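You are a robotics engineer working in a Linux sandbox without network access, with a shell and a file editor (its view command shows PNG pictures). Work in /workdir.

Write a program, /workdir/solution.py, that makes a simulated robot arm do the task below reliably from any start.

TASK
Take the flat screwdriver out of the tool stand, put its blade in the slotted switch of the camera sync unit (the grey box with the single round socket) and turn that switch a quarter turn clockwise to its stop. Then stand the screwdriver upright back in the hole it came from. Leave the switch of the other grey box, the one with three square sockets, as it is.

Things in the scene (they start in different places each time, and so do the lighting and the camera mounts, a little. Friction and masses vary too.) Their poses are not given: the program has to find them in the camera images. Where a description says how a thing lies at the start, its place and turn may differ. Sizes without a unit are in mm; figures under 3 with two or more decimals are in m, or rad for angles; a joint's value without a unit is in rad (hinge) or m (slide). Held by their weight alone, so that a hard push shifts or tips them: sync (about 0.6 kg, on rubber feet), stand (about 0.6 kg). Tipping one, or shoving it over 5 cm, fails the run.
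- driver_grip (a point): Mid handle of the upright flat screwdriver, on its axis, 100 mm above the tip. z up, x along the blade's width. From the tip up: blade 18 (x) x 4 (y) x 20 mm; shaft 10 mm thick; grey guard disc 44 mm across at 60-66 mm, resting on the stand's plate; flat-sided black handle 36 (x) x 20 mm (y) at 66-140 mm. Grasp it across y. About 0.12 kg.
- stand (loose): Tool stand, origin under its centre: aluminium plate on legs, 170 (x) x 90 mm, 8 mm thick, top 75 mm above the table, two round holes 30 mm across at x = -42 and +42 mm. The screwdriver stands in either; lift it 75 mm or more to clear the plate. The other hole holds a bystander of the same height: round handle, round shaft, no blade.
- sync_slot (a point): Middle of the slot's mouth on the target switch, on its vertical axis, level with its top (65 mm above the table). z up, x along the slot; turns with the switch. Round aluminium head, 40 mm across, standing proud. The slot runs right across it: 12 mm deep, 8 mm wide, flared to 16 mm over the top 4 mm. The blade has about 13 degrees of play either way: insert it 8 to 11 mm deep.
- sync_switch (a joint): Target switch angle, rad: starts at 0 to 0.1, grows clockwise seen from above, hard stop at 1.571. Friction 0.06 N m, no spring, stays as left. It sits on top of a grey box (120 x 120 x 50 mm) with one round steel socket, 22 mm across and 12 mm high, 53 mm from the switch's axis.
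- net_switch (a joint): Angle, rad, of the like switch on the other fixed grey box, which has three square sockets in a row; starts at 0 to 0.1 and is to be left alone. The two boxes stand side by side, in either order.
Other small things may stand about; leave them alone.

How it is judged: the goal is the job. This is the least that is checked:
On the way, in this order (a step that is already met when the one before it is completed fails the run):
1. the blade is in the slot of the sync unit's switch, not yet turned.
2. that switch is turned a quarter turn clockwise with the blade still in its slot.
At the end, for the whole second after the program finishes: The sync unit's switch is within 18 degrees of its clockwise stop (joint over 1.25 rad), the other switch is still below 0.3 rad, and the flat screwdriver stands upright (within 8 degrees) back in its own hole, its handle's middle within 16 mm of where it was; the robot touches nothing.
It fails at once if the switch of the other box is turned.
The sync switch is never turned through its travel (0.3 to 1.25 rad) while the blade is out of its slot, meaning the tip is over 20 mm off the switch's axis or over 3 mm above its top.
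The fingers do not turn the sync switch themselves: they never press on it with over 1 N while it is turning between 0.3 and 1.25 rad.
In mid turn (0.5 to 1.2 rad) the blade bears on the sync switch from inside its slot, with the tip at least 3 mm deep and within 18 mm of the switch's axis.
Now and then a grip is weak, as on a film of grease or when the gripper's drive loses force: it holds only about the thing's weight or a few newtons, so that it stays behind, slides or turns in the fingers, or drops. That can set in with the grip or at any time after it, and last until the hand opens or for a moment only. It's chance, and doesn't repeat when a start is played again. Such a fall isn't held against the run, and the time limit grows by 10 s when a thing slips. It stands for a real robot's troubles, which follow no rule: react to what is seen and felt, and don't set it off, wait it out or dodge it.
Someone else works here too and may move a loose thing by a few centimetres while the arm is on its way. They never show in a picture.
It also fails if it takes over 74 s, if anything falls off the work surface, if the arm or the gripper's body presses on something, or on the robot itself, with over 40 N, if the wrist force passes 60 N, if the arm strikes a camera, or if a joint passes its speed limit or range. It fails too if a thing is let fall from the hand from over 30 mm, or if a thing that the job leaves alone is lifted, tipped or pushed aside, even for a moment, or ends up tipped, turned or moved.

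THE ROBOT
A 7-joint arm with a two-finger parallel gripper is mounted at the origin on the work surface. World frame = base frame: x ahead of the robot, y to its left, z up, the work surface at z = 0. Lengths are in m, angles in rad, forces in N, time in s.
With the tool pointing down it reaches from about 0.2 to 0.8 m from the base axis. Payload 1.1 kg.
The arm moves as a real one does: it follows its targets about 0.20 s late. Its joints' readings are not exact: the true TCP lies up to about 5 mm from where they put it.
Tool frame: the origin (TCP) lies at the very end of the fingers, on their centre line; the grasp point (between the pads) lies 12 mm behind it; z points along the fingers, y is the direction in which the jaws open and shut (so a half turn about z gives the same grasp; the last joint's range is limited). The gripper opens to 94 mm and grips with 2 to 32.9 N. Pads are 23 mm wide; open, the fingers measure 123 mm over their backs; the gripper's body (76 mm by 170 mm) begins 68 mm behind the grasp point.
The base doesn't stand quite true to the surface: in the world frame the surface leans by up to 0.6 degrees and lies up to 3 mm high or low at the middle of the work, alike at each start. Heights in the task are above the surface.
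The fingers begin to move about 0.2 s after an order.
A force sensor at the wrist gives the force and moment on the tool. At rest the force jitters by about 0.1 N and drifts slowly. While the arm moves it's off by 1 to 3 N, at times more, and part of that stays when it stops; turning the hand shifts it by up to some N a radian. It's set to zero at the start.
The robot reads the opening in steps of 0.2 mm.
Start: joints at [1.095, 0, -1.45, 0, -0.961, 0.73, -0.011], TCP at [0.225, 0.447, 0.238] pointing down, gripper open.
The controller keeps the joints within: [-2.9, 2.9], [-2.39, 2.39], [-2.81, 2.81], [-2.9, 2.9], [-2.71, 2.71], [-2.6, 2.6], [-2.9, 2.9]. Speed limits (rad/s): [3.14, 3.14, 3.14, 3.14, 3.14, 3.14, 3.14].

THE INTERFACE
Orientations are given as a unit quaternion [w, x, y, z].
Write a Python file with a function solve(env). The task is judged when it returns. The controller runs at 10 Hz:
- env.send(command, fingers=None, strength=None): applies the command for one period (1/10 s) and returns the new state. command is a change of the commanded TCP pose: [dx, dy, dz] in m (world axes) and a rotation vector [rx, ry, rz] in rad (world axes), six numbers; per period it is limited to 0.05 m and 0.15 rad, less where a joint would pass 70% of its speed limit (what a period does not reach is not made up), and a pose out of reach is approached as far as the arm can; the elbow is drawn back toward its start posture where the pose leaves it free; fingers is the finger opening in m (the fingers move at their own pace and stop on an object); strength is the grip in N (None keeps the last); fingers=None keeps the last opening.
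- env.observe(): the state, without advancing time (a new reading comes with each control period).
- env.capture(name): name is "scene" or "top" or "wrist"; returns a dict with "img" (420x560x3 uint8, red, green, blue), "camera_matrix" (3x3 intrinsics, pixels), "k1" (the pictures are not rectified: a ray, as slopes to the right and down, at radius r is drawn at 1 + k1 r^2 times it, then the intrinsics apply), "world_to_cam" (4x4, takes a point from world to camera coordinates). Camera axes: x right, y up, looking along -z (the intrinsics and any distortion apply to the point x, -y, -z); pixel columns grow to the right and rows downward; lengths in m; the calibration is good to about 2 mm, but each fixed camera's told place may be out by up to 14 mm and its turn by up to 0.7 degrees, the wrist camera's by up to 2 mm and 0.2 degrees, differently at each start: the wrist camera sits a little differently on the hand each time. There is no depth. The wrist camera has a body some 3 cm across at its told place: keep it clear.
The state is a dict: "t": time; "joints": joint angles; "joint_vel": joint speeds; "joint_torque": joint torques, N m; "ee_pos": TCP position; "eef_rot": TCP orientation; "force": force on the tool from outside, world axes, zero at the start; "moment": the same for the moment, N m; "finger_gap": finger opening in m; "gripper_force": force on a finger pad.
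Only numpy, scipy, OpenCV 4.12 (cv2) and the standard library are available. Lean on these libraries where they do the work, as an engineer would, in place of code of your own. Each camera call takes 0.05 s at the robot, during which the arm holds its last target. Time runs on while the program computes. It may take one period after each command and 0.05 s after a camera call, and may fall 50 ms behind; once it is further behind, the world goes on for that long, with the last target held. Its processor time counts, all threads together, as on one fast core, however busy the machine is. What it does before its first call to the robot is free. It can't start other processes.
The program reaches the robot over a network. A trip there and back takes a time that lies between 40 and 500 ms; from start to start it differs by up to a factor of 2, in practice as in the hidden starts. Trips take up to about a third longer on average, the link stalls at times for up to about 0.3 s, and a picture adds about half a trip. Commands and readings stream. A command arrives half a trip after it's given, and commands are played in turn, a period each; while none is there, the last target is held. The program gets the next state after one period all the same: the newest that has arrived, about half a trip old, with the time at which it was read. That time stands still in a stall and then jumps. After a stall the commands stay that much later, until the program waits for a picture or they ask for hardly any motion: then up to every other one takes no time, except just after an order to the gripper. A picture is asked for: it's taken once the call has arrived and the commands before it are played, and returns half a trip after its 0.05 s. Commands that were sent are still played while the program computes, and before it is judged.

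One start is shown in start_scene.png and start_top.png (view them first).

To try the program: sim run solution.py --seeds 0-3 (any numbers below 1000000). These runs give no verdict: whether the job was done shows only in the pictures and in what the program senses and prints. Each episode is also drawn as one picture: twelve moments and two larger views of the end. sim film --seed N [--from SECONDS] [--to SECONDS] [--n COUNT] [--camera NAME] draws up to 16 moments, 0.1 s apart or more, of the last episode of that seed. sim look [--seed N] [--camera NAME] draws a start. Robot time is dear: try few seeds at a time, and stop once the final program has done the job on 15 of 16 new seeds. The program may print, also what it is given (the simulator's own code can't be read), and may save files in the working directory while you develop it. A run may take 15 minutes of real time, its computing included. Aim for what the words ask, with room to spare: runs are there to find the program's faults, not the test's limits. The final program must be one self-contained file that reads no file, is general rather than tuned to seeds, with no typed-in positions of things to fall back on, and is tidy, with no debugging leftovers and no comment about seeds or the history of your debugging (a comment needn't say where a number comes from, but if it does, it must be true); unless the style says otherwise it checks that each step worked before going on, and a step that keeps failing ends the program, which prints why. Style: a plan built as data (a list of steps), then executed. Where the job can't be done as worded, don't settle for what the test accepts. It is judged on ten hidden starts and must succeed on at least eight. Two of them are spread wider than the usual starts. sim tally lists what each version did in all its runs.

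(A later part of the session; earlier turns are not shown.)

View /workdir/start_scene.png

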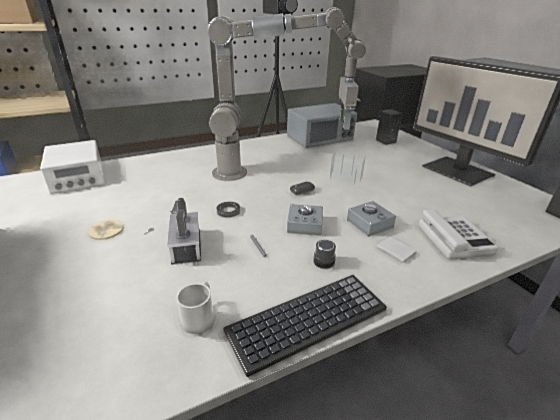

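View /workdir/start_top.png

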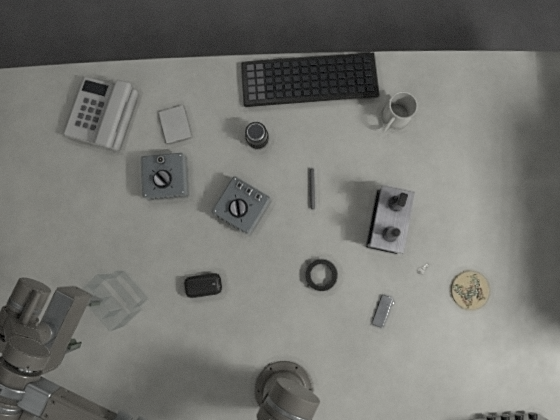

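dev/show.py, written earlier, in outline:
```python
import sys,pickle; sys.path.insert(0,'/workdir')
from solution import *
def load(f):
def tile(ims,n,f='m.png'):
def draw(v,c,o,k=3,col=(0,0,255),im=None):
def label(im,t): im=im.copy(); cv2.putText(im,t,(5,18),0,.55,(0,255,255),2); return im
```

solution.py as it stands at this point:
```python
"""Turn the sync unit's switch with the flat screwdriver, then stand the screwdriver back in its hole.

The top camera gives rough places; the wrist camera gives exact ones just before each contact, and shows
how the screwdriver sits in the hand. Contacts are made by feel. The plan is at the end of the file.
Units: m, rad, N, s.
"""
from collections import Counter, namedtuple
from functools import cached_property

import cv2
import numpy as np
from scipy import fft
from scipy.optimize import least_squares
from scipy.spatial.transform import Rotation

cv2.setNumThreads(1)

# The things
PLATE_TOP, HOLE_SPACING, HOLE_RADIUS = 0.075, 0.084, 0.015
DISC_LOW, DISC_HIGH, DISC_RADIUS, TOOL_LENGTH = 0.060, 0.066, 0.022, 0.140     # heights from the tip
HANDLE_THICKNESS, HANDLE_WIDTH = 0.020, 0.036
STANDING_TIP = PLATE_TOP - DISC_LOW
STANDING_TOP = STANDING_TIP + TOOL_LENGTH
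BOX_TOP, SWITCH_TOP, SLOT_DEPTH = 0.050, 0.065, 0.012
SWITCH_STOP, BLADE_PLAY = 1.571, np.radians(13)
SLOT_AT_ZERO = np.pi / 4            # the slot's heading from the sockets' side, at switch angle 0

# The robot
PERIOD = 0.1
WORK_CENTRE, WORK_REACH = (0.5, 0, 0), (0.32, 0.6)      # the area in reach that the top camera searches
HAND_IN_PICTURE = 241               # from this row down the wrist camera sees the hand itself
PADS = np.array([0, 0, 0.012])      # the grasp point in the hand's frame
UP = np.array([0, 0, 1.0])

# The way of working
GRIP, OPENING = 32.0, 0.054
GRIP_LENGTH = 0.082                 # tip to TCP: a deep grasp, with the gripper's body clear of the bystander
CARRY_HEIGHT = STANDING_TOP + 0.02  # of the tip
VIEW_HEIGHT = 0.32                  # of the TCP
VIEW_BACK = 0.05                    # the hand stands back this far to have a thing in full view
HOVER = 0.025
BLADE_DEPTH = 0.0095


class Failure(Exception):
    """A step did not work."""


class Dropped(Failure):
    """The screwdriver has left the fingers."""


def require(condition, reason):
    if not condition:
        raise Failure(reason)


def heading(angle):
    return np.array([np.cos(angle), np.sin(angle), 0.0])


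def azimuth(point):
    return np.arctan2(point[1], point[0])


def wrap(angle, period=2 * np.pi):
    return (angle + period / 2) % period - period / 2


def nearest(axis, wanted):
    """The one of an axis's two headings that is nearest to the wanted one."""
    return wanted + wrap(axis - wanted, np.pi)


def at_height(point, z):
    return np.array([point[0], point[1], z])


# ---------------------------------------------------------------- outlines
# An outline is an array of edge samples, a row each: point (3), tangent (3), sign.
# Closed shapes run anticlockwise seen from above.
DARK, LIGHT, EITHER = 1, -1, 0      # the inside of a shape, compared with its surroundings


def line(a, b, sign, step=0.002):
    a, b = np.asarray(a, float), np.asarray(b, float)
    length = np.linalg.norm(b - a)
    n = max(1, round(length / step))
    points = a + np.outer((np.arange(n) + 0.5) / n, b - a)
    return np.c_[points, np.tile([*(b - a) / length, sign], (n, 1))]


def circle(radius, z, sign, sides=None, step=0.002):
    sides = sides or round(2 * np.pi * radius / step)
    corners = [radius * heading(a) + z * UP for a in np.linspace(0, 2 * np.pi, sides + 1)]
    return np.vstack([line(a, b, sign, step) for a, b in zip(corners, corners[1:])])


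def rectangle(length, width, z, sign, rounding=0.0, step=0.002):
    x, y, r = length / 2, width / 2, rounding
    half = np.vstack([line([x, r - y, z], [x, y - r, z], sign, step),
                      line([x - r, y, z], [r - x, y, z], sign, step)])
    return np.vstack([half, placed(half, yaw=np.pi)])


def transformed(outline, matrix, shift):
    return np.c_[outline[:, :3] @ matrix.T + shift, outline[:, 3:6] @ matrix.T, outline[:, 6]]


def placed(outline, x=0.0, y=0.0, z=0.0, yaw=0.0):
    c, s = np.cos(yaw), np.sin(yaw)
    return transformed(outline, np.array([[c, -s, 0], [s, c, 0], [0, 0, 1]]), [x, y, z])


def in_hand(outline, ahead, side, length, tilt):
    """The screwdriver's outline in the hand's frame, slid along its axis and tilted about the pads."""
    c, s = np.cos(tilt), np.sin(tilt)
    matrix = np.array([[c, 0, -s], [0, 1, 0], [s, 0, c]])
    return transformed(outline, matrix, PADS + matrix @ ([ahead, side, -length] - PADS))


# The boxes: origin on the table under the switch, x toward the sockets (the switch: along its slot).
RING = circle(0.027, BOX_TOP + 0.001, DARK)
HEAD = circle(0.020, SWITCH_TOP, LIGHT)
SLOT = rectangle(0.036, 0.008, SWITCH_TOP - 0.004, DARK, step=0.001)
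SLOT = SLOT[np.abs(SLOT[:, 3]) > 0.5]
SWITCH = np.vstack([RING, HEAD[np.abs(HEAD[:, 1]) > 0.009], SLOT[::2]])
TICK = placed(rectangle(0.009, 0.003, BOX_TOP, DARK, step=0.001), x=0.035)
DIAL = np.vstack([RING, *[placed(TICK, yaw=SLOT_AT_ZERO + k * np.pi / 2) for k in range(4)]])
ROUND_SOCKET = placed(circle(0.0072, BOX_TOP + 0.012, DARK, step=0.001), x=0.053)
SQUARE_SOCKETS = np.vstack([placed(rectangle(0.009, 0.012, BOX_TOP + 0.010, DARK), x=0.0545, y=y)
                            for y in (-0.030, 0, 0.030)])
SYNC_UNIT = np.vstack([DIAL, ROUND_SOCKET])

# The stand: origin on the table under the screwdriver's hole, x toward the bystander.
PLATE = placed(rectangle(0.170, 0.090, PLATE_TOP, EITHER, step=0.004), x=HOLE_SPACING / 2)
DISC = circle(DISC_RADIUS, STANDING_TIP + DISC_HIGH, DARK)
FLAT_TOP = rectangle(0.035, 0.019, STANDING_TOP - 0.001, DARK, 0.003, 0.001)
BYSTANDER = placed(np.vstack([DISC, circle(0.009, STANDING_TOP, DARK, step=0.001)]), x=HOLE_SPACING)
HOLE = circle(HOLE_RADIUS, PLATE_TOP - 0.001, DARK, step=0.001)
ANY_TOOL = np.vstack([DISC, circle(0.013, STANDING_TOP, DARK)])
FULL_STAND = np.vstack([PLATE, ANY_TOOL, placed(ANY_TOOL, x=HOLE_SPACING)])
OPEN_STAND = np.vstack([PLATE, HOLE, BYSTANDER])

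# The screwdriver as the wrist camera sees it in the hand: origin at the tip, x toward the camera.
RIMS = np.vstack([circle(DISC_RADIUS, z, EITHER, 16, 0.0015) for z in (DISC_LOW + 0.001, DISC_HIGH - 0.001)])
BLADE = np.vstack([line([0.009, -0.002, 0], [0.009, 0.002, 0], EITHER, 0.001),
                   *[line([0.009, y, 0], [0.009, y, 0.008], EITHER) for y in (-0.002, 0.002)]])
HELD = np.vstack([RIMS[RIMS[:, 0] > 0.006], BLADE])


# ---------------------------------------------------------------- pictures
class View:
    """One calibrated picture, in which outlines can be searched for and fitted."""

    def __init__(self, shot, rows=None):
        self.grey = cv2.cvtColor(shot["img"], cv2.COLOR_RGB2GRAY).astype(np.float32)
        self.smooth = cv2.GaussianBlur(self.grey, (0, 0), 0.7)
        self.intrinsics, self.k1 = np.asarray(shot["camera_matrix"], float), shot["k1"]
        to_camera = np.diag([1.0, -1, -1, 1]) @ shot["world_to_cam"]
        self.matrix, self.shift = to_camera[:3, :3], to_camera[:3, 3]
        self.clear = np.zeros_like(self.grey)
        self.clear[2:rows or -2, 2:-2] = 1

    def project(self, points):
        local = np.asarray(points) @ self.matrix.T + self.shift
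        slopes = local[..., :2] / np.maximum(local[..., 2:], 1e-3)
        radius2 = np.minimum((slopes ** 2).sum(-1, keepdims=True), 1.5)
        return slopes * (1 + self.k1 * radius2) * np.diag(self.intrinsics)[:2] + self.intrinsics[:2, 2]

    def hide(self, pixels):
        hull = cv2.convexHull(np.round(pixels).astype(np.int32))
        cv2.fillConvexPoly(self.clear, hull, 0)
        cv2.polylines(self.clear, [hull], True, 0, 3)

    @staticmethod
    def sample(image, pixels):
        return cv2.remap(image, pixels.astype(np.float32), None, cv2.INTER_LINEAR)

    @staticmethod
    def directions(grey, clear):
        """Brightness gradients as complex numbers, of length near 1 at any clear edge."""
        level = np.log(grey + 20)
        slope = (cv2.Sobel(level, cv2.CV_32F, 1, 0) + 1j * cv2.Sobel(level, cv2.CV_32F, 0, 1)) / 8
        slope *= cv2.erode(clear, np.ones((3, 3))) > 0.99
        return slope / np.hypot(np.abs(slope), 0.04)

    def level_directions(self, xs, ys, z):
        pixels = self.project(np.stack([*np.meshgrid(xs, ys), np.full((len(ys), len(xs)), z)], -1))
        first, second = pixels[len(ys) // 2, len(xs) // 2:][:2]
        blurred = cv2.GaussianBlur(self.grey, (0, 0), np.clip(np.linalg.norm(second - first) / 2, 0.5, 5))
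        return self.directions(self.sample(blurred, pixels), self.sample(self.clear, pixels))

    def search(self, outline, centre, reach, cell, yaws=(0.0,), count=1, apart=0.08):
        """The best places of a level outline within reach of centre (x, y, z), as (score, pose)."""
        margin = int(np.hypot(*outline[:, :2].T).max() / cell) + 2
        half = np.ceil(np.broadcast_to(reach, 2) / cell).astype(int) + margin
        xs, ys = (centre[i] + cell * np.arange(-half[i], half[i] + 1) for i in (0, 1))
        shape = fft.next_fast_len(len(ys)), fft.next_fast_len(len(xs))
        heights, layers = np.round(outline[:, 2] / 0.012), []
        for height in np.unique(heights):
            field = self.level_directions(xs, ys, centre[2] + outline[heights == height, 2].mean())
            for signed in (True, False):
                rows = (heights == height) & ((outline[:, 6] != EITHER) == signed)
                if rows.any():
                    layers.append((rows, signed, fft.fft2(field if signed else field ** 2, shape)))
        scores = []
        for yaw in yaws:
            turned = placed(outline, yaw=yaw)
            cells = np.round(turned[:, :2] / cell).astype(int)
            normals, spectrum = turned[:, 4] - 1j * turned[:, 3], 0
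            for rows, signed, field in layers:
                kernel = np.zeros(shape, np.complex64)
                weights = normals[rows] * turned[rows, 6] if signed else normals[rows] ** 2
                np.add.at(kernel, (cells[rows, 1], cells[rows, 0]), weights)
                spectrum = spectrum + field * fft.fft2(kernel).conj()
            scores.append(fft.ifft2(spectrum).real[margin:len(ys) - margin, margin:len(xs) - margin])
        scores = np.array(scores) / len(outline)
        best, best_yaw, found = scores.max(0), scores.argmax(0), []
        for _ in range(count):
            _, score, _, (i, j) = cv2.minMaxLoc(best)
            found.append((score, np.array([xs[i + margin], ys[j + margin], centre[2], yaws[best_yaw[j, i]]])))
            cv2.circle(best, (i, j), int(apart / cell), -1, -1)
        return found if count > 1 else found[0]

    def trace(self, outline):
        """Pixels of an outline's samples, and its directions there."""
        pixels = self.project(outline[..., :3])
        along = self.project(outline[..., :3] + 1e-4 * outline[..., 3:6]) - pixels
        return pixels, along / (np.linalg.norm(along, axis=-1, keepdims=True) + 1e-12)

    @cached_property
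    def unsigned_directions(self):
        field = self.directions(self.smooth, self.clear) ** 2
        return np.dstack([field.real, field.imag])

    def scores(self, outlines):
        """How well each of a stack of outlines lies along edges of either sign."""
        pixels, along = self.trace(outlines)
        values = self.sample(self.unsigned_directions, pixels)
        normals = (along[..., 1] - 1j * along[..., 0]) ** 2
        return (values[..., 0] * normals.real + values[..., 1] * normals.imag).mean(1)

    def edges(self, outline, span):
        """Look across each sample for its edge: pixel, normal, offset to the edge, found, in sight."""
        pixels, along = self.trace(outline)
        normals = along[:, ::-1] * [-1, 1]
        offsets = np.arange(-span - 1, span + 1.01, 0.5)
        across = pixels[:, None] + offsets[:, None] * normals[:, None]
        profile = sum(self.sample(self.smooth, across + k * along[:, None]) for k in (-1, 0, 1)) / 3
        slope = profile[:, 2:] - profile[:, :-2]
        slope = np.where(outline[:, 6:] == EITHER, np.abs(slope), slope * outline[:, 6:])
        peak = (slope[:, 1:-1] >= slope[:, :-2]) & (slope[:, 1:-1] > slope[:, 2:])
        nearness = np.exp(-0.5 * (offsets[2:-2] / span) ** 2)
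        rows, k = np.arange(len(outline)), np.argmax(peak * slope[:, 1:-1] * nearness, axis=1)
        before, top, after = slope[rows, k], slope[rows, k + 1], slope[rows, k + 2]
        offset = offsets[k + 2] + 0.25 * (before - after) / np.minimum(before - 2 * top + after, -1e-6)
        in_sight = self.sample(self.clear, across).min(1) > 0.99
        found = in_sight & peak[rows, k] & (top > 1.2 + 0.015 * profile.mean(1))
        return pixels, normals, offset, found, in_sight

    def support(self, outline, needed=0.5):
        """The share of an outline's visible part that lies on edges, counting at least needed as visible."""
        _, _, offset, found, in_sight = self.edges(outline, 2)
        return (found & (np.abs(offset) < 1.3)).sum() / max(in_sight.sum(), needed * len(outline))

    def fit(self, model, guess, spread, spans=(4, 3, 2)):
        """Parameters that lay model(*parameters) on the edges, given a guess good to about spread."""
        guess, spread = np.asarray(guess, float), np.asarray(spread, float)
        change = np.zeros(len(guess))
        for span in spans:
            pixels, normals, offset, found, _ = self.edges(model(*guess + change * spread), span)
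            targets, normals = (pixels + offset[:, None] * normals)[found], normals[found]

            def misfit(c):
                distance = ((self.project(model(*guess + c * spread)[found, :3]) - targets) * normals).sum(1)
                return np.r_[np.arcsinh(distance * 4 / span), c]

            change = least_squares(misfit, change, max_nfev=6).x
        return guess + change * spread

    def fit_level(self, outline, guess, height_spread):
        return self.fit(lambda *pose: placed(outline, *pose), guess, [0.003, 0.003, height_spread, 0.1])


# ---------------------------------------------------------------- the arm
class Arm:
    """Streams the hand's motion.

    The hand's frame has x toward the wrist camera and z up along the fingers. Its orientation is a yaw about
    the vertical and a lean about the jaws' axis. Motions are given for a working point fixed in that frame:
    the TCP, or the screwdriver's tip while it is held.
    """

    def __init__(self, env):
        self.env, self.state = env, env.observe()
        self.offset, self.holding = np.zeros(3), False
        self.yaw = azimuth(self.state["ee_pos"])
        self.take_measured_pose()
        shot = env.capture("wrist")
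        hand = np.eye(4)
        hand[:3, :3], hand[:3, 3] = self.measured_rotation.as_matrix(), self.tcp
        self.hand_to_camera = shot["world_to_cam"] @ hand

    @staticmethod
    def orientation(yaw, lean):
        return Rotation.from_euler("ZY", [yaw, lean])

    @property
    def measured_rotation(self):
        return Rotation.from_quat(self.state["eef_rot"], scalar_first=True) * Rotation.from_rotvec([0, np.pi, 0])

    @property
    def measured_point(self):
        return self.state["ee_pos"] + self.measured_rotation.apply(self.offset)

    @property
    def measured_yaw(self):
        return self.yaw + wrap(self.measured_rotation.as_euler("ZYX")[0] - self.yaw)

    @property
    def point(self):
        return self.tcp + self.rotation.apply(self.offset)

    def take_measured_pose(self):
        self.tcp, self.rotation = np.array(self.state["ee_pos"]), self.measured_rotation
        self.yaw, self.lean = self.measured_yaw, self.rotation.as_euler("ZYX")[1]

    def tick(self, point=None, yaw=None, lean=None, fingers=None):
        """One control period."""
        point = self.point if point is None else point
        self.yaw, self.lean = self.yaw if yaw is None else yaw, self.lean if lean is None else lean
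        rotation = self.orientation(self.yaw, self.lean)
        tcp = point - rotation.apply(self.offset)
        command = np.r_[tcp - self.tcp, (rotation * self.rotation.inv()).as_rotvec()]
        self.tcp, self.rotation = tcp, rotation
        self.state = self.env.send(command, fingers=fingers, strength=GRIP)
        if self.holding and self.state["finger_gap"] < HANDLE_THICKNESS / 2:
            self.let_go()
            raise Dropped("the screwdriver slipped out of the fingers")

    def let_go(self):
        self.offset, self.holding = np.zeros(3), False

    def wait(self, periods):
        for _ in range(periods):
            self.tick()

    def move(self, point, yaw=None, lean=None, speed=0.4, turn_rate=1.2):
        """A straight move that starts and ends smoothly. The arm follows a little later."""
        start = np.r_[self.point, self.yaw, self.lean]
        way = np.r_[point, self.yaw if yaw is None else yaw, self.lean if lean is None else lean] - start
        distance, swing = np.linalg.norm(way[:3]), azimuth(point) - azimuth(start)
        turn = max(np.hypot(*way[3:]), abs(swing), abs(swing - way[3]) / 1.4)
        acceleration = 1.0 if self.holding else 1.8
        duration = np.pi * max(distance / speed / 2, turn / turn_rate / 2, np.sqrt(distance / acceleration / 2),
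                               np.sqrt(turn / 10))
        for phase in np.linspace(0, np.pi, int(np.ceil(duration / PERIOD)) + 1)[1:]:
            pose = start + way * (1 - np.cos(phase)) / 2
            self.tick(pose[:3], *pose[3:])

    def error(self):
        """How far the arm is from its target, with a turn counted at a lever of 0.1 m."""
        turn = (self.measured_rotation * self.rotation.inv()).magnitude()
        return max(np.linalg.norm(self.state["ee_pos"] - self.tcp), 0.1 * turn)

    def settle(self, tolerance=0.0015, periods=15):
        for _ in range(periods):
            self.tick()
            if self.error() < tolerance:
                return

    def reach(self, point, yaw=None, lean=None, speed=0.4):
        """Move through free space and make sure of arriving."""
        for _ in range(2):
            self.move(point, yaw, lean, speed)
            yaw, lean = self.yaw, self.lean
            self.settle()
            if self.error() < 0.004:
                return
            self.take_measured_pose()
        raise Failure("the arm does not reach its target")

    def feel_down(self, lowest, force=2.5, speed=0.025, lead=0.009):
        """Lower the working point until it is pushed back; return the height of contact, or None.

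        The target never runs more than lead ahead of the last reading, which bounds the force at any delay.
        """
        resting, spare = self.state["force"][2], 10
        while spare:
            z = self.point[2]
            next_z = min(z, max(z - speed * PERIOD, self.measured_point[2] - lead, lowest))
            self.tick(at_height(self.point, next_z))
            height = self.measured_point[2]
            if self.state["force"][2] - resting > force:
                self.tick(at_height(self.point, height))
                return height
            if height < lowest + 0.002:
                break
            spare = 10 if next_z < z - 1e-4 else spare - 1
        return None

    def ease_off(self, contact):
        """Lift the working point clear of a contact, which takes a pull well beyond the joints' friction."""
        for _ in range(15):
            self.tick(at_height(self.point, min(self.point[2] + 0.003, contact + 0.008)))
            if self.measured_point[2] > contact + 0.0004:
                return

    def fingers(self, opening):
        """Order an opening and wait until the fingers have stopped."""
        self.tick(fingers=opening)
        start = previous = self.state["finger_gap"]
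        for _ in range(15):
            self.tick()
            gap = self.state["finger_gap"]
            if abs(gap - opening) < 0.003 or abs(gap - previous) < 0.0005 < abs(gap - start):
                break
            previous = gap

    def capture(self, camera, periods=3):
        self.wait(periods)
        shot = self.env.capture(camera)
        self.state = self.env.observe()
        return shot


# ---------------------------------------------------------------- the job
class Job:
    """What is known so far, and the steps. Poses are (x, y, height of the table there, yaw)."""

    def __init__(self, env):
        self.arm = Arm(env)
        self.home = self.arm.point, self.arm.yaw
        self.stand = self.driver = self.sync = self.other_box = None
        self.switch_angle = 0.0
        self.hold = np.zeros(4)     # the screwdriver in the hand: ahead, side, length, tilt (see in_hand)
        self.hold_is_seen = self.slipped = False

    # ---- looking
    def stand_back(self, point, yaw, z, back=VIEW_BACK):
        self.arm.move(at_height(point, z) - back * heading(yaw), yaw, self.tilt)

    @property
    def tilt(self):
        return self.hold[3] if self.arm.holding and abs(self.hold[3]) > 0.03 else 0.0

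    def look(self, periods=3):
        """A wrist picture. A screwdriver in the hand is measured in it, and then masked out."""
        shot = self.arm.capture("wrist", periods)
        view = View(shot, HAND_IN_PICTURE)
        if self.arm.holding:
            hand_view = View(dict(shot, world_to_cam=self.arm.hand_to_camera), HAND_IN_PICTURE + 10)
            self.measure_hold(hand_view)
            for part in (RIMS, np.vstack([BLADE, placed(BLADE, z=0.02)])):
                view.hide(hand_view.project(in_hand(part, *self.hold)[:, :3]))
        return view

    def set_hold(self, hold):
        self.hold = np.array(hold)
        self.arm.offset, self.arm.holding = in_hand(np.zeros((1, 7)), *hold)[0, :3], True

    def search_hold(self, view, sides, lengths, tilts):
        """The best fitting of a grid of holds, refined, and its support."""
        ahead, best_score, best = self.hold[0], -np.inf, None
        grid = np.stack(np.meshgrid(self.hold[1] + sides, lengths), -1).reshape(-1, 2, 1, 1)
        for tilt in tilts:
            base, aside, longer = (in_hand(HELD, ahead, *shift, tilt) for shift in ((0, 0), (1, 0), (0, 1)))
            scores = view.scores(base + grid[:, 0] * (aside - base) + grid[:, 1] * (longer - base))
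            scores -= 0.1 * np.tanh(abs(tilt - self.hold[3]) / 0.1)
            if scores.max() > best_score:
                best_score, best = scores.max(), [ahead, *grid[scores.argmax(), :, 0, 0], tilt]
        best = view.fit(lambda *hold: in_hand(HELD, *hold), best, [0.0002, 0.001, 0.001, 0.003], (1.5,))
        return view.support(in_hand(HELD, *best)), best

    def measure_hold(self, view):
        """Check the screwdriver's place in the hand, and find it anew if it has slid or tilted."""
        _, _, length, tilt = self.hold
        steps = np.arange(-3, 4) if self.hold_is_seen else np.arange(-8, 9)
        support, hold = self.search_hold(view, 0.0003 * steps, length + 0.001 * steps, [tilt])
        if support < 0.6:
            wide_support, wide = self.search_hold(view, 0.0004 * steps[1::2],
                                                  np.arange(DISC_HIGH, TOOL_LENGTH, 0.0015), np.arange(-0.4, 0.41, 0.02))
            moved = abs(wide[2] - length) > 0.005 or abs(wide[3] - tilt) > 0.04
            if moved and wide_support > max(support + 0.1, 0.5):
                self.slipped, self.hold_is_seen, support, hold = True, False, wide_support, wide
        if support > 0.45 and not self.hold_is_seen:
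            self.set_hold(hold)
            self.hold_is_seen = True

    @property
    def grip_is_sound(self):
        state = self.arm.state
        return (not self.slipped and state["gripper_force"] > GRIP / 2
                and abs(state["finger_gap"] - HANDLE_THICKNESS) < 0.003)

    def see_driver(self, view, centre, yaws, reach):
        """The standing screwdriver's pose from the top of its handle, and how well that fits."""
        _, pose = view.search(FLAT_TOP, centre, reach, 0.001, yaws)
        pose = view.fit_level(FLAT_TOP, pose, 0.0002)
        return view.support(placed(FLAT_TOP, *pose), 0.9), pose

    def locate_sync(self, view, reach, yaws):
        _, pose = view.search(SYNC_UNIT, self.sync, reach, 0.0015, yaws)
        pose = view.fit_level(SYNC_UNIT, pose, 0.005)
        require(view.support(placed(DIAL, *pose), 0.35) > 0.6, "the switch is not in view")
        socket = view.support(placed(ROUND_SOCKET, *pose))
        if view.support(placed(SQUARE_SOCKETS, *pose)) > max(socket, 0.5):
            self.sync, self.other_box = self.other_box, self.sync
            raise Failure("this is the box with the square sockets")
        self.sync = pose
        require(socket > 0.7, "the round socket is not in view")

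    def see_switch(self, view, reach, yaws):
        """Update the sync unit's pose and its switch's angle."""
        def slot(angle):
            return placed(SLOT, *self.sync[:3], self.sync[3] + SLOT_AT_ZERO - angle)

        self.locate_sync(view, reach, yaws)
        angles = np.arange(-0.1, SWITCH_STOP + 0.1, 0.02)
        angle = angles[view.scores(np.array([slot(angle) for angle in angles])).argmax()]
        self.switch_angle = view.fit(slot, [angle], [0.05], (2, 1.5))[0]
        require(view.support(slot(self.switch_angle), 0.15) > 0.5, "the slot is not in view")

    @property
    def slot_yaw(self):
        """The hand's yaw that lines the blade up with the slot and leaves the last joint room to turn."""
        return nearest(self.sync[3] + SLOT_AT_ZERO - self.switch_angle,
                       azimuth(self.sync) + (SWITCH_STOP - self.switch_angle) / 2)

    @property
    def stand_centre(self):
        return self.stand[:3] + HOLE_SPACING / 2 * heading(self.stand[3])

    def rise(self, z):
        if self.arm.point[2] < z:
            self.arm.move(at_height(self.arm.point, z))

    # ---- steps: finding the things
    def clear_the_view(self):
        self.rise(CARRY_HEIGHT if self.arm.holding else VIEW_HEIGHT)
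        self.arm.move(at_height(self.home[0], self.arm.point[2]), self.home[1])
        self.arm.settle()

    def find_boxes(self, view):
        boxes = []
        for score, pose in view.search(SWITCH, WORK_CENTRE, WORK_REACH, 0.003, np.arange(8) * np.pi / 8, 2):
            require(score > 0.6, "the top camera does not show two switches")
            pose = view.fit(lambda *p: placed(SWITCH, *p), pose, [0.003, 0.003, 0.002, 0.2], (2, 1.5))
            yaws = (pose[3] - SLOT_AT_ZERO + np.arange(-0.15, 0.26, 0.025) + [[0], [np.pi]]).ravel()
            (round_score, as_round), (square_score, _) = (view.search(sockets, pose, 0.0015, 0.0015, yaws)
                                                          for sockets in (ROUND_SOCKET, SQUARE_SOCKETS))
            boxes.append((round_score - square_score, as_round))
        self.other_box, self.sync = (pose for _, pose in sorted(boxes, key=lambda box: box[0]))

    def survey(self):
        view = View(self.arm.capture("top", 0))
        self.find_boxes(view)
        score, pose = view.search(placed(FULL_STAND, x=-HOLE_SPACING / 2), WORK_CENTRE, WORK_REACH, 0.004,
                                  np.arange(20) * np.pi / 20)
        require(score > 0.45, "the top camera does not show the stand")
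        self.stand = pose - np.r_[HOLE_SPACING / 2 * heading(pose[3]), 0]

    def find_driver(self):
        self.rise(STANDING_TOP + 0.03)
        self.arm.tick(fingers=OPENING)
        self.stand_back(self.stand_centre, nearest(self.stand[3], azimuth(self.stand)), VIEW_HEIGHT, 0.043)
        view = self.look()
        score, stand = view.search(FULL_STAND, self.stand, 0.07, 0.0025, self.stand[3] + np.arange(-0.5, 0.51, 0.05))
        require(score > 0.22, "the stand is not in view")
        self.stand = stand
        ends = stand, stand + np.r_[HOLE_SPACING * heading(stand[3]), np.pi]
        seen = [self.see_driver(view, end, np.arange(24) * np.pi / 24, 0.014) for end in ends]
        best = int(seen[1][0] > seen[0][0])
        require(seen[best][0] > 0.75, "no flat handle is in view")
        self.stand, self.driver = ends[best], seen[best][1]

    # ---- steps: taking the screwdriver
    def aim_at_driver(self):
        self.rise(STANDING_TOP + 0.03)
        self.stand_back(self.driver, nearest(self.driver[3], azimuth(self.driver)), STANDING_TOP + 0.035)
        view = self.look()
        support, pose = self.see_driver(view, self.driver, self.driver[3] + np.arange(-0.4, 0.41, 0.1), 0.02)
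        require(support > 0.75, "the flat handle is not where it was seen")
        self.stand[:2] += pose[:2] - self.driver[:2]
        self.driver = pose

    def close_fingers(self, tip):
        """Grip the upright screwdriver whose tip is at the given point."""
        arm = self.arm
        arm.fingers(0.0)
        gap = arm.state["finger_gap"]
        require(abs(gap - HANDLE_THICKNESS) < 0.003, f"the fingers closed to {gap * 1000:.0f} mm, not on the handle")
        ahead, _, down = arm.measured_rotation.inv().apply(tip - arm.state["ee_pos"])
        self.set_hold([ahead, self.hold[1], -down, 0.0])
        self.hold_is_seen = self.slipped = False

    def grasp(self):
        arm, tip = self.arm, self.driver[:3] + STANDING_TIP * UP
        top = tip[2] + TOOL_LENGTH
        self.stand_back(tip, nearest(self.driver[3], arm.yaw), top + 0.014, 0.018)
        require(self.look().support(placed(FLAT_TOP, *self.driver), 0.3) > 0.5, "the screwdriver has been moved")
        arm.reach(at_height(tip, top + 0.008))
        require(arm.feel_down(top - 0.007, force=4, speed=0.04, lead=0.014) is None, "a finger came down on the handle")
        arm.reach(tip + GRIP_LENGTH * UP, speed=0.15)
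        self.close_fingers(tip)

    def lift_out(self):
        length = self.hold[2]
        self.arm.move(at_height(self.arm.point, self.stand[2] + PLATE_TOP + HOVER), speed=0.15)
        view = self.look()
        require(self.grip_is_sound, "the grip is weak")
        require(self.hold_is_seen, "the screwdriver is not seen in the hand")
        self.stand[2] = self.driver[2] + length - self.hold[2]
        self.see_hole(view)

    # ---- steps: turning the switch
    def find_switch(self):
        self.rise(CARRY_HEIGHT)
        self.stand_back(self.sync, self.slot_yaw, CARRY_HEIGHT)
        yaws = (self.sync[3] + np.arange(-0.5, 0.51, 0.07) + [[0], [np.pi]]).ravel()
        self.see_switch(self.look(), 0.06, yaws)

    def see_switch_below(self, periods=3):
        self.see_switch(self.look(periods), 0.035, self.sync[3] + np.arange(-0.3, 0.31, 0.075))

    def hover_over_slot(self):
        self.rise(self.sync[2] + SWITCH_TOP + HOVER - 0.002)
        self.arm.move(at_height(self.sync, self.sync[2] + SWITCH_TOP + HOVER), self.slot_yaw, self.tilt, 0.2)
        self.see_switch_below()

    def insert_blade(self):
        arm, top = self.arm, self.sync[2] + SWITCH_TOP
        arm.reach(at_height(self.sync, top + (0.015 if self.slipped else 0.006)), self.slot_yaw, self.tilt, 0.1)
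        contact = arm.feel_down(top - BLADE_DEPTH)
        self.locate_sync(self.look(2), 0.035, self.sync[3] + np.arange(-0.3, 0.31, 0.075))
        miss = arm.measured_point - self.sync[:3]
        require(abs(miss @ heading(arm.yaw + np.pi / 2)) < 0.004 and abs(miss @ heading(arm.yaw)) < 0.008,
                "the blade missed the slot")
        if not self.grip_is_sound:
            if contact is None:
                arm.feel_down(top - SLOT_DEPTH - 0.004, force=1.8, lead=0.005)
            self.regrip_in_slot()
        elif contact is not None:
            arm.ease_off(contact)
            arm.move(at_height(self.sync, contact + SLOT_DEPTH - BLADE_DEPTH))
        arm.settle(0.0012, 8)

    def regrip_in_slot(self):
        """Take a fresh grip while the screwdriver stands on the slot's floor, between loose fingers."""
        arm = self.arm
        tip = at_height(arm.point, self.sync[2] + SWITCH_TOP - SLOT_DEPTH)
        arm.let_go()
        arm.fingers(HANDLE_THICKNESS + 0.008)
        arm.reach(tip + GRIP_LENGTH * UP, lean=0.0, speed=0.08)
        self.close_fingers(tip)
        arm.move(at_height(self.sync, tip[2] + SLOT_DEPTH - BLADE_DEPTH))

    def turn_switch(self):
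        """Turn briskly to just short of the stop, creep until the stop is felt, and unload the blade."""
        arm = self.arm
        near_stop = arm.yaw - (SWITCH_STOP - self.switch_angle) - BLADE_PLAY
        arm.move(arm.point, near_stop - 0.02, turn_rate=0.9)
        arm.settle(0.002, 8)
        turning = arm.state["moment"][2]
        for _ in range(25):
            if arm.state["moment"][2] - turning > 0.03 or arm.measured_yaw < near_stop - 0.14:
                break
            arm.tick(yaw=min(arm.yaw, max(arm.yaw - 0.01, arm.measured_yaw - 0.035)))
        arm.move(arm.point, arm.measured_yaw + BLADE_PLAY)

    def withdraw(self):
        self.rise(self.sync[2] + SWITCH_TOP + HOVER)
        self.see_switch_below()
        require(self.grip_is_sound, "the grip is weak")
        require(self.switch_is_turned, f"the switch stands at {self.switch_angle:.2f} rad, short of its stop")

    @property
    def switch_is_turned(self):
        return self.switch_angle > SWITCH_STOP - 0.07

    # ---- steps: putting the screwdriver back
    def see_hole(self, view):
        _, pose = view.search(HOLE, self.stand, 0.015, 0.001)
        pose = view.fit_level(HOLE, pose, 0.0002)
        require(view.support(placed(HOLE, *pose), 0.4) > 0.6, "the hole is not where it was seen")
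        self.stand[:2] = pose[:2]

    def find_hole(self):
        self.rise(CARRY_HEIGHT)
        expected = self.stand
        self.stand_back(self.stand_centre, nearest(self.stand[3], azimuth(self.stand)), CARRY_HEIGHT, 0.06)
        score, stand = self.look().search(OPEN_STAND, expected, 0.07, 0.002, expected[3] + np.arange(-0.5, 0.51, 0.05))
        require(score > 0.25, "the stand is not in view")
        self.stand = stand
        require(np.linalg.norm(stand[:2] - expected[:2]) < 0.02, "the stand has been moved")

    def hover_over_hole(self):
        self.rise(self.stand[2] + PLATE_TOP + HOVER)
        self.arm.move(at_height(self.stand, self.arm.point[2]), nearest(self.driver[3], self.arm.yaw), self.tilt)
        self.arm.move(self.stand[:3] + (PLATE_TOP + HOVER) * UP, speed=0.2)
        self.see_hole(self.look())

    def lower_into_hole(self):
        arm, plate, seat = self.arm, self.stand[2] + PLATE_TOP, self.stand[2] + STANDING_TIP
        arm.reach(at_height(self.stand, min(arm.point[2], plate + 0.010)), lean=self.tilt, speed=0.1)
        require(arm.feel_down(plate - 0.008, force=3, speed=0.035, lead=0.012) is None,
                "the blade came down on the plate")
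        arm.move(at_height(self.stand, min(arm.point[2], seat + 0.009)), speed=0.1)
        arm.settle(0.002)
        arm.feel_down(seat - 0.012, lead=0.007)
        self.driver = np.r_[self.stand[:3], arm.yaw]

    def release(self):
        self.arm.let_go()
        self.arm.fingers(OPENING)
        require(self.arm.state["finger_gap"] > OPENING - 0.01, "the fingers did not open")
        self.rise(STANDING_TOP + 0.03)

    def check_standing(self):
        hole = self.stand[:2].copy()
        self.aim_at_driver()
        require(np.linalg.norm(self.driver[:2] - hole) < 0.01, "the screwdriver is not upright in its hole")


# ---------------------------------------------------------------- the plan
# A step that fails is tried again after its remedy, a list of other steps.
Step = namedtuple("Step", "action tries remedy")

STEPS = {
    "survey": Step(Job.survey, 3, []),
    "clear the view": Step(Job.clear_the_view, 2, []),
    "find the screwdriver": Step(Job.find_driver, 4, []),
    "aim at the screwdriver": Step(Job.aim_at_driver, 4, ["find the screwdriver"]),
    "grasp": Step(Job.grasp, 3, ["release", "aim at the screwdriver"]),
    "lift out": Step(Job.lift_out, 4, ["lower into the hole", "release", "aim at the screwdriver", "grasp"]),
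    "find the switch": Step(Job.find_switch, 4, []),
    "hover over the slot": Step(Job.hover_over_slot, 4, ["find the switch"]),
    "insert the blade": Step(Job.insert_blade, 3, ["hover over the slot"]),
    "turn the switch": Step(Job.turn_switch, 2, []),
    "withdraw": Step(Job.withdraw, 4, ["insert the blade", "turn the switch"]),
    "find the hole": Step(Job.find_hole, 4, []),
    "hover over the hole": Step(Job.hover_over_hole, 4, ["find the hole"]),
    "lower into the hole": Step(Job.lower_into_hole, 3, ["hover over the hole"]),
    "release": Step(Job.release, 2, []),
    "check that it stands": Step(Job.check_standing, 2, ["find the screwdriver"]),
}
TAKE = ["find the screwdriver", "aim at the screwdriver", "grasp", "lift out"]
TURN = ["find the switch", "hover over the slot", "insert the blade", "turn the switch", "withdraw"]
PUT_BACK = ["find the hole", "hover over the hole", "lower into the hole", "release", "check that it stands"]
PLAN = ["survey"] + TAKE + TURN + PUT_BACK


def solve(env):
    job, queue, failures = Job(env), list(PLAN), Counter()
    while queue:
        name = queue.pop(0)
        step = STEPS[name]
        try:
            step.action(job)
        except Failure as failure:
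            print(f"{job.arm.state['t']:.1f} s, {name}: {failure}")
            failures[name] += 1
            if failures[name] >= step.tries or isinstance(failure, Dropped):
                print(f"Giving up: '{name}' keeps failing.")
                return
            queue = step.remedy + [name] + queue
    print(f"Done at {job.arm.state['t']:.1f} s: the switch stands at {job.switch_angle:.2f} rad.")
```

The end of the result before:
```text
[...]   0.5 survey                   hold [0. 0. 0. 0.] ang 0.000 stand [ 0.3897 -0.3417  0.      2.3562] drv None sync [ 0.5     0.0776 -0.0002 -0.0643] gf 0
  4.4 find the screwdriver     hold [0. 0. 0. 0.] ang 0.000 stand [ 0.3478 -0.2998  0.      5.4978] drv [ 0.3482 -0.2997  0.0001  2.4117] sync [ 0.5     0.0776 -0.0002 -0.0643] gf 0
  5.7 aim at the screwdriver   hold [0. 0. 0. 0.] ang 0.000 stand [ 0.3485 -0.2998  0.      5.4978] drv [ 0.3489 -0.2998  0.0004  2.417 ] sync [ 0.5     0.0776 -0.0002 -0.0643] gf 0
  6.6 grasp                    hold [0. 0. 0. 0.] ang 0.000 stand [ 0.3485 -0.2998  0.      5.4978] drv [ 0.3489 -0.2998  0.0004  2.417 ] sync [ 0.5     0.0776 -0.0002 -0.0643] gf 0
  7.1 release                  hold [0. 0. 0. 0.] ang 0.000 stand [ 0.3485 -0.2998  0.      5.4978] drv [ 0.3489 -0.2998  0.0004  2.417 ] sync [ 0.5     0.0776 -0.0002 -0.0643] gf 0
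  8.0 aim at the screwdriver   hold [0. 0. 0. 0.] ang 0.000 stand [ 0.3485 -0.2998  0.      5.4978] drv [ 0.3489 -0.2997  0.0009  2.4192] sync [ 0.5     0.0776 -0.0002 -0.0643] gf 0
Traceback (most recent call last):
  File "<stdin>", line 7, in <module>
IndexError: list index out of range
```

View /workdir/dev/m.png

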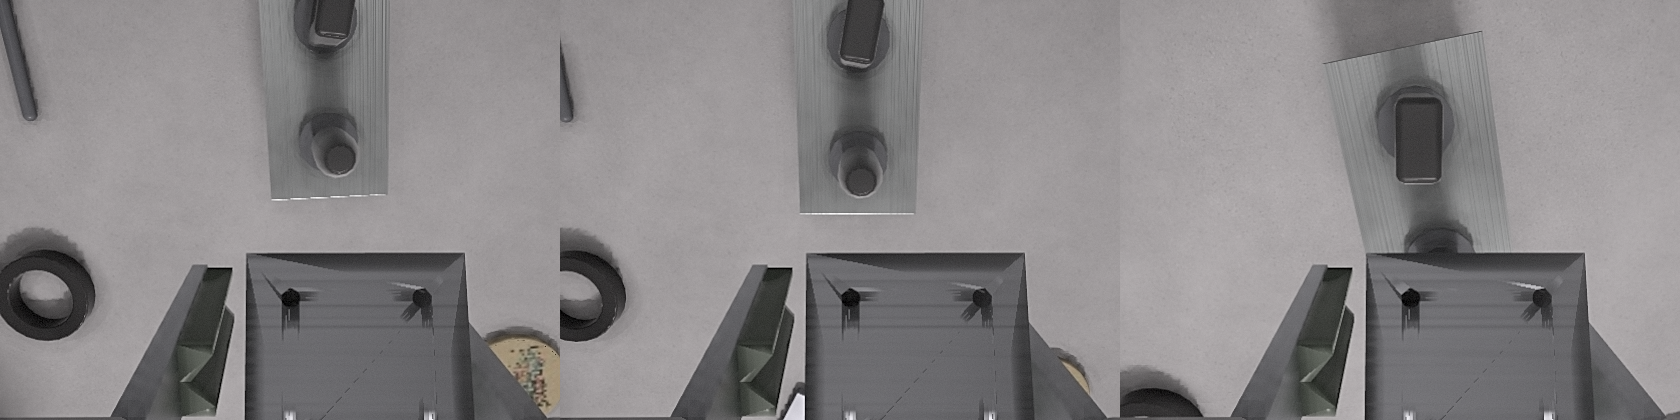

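```bash
cd /workdir/dev; python3 - <<'E'
from show import *
ims=[]
for f,idx in (('219030824',range(3,6)),('219144548',range(3,12))):
  log,shots,H=load(f)
  for i in idx:
    st,n,c,s,j=shots[i]; v=View(c,241)
    o=placed(HOLE,*j['stand']) if st=='lift out' or 'driver' not in j else placed(FLAT_TOP,*j['driver'])
    print(st,v.support(o,.3),s['joint_vel'].round(3))
    ims.append(label(draw(v,c,o,3)[250:800,650:1150],f"{s['t']:.1f} {st}"))
tile(ims,4)
E
```

View /workdir/dev/m.png

```text
aim at the screwdriver 0.5119047619047619 [ 0.018  0.002 -0.014  0.003  0.002 -0.006  0.014]
grasp 0.7959183673469388 [-0.001  0.001  0.007  0.001  0.    -0.004  0.002]
lift out 0.4375 [-0.001 -0.001  0.003 -0.003  0.001  0.001  0.001]
aim at the screwdriver 0.36904761904761907 [-0.003 -0.016 -0.021  0.001  0.002 -0.009 -0.004]
grasp 0.37254901960784315 [-0.001 -0.003  0.007  0.001  0.006 -0.001 -0.001]
aim at the screwdriver 0.8452380952380952 [-0.    -0.009 -0.013  0.002 -0.006 -0.005  0.001]
grasp 0.37254901960784315 [-0.002  0.002  0.006 -0.002  0.006 -0.    -0.   ]
aim at the screwdriver 0.8452380952380952 [-0.004 -0.    -0.013 -0.002 -0.007 -0.008 -0.001]
grasp 0.5882352941176471 [ 0.     0.003  0.007 -0.002  0.006 -0.001  0.003]
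lift out 0.43617021276595747 [ 0.003 -0.003  0.001 -0.001 -0.001  0.005  0.002]
aim at the screwdriver 0.13095238095238096 [-0.002 -0.009 -0.018 -0.003 -0.005 -0.004  0.002]
grasp 0.42857142857142855 [0.    0.002 0.008 0.    0.006 0.007 0.001]
```

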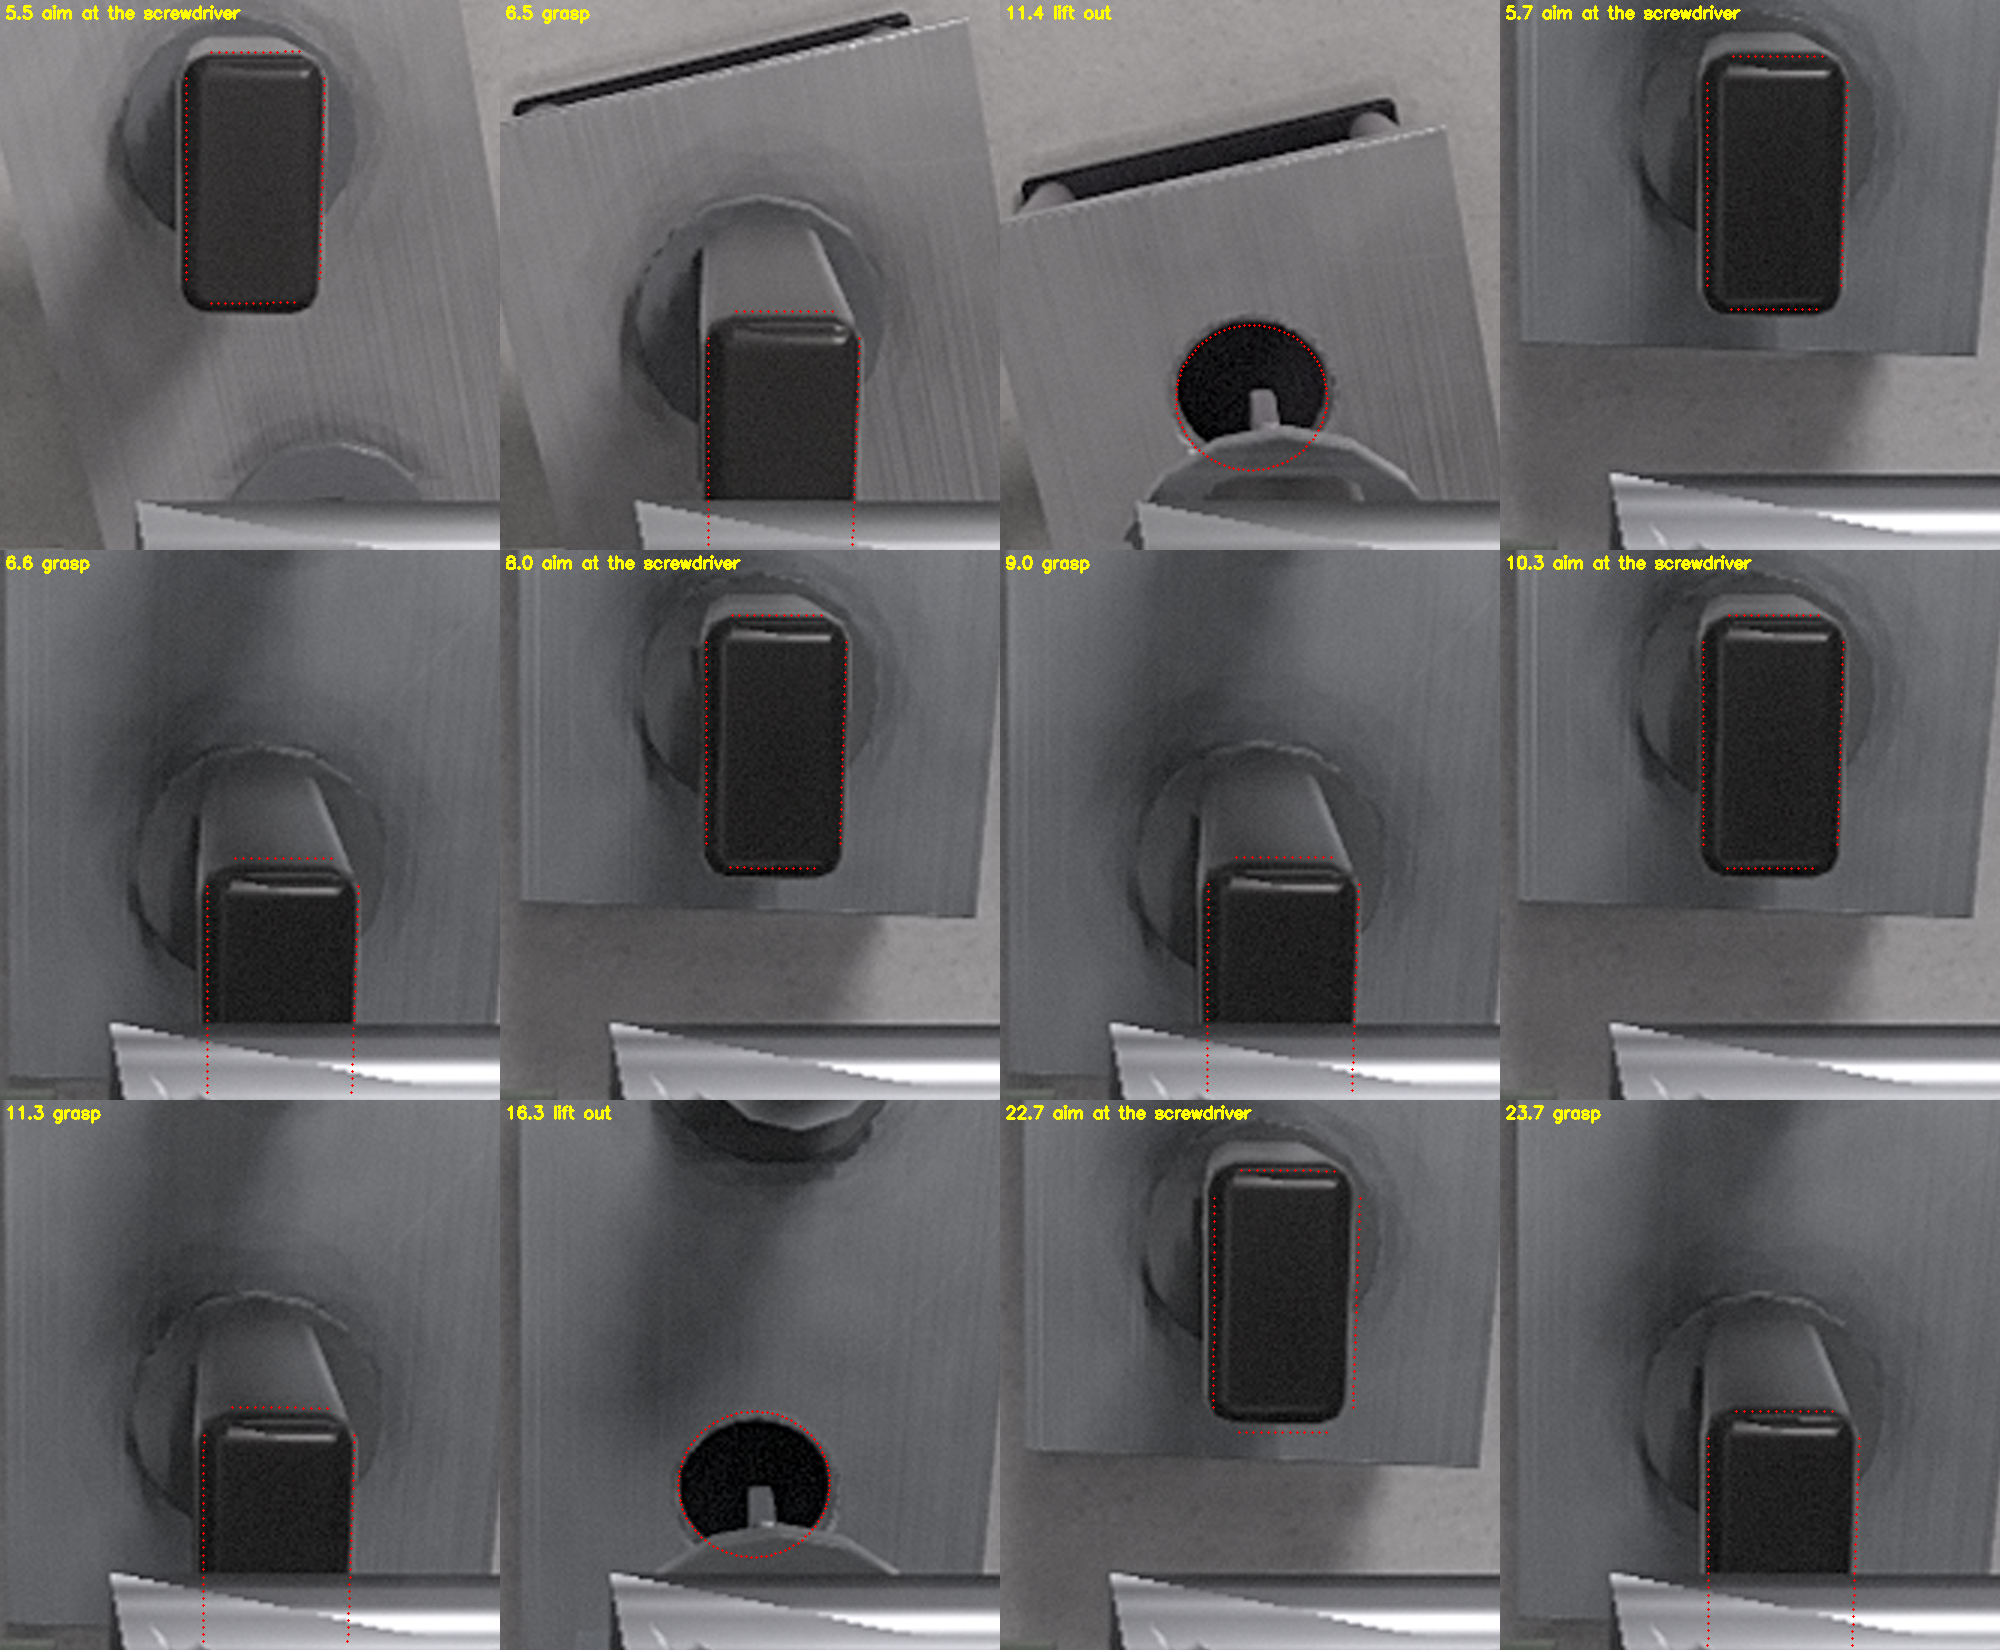

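```bash
cd /workdir/dev; cat > t6.py <<'E'
from show import *
import glob
ims=[]
for f in sorted(glob.glob('runs/219*.pkl')):
  log,shots,H=load(f)
  for i,(st,n,c,s,j) in enumerate(shots[:-1]):
    if st in('lift out','hover over the hole'):
        j=shots[i+1][4]
        v=View(c,241); hv=View(dict(c,world_to_cam=H),251)
        for part in (RIMS, np.vstack([BLADE, placed(BLADE, z=0.02)])): v.hide(hv.project(in_hand(part,*j['hold'])[:,:3]))
        sc,p=v.search(HOLE,j['stand'],.015,.001); q=v.fit_level(HOLE,p,.0002)
        w=v.fit(lambda x,y,r:placed(circle(r,.074,1,94),x,y,p[2]),[p[0],p[1],.015],[.003,.003,.003])
        _,_,off,found,sight=v.edges(placed(HOLE,*q),2)
        print(f[5:-4],st[:5],round(sc,2),((q-p)*1000).round(1),round(v.support(placed(HOLE,*q),.4),2),sight.mean().round(2),found.mean().round(2),w[2].round(4),j['hold'],j['stand'][2].round(4))
        if '219030824' in f and not ims or '219144548' in f: ims.append(draw(v,dict(img=(c['img']*(.5+.5*v.clear[...,None])).astype('uint8')),placed(HOLE,*q),6)[900:1500,1500:2100])
tile(ims,2)
E
python3 t6.py
```

View /workdir/dev/m.png

```text
219013360 lift  0.63 [-1.   0.1  0.   5.7] 0.88 0.64 0.64 0.0143 [-0.0006  0.0006  0.0784 -0.0026] 0.0052
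219013360 hover 0.68 [ -0.9  -0.   -0.  -25.5] 0.86 0.68 0.68 0.0141 [-0.0006  0.0006  0.0784 -0.0026] 0.0052
219017681 lift  0.62 [-2.  -0.   0.1 -1.4] 0.88 0.64 0.64 0.0155 [-0.0003  0.0003  0.0777 -0.0054] 0.0051
219017681 hover 0.64 [-1.  -0.   0.   1.3] 0.92 0.65 0.65 0.015 [-0.0003  0.0003  0.0777 -0.0054] 0.0051
219019582 lift  0.66 [-1.   0.   0.1 -0.3] 0.92 0.68 0.68 0.0153 [-0.0009 -0.0011  0.0788 -0.001 ] 0.0048
219019582 hover 0.62 [0.  1.  0.  0.1] 0.97 0.64 0.64 0.015 [-0.0009 -0.0011  0.0788 -0.001 ] 0.0048
219030824 lift  0.66 [ -0.4   0.3  -0.  110. ] 0.43 0.67 0.67 0.0142 [-0.0004 -0.0007  0.0766 -0.0008] 0.007
219030824 lift  0.67 [ -0.1   0.4  -0.  129.1] 0.42 0.68 0.68 0.0141 [-0.0003 -0.0007  0.0816 -0.0034] 0.0083
219030824 lift  0.63 [  -0.8   -0.5   -0.  -128.6] 0.34 0.66 0.66 0.0141 [-0.0005 -0.0005  0.0815  0.0013] 0.0093
219081789 lift  0.64 [-0.  -0.   0.  -0.4] 0.89 0.65 0.65 0.0147 [-0.0009  0.0012  0.0794 -0.0031] 0.0034
219081789 hover 0.64 [ -1.   -0.   -0.  -24.2] 0.93 0.64 0.64 0.0144 [-0.0009  0.0012  0.0794 -0.0031] 0.0034
219089101 lift  0.66 [-1.   0.   0.1 -0.4] 0.92 0.66 0.64 0.0155 [-0.0007 -0.0009  0.0791 -0.0048] 0.0042
219089101 hover 0.64 [-1.   0.   0.1  0.3] 0.92 0.66 0.66 0.0155 [-0.0007 -0.0009  0.0791 -0.0048] 0.0042
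219093591 lift  0.63 [-0.   0.   0.   0.6] 0.87 0.66 0.66 0.0144 [-0.0009  0.      0.079  -0.0064] 0.005
219093591 hover 0.61 [ 0.  -0.   0.1 -0.4] 0.93 0.64 0.64 0.0154 [-0.0009  0.      0.079  -0.0064] 0.005
219100554 lift  0.64 [-1.   0.   0.  -0.2] 0.87 0.66 0.65 0.0156 [-0.0006 -0.0014  0.0776 -0.0018] 0.0061
219100554 hover 0.64 [-1.   0.   0.  -0.1] 0.89 0.65 0.64 0.0157 [-0.0006 -0.0014  0.0776 -0.0018] 0.0061
219144548 lift  0.65 [ 0.1  0.2 -0.  88.6] 0.39 0.68 0.68 0.0141 [-0.0003 -0.0005  0.0756  0.0054] 0.0088
219148258 lift  0.65 [-1.   1.   0.1 -9.9] 0.92 0.66 0.66 0.0157 [-0.0007 -0.0007  0.0787 -0.0052] 0.0051
219148258 hover 0.63 [ -1.    1.    0.  -15.5] 0.92 0.65 0.62 0.0159 [-0.0007 -0.0007  0.0787 -0.0052] 0.0051
219157165 lift  0.63 [-1.   1.   0.  -2.4] 0.75 0.65 0.64 0.016 [-0.0008  0.0018  0.0772 -0.0058] 0.0066
219157165 hover 0.64 [-0.7  0.2  0.  12.9] 0.76 0.67 0.66 0.016 [-0.0008  0.0018  0.0772 -0.0058] 0.0066
219158397 lift  0.63 [ 0.  -0.   0.1  0.4] 0.98 0.64 0.63 0.0158 [-0.0003 -0.0001  0.0771 -0.0071] 0.0059
219158397 hover 0.63 [-0.   0.   0.1  0.2] 0.87 0.64 0.63 0.016 [-0.0003 -0.0001  0.0771 -0.0071] 0.0059
```

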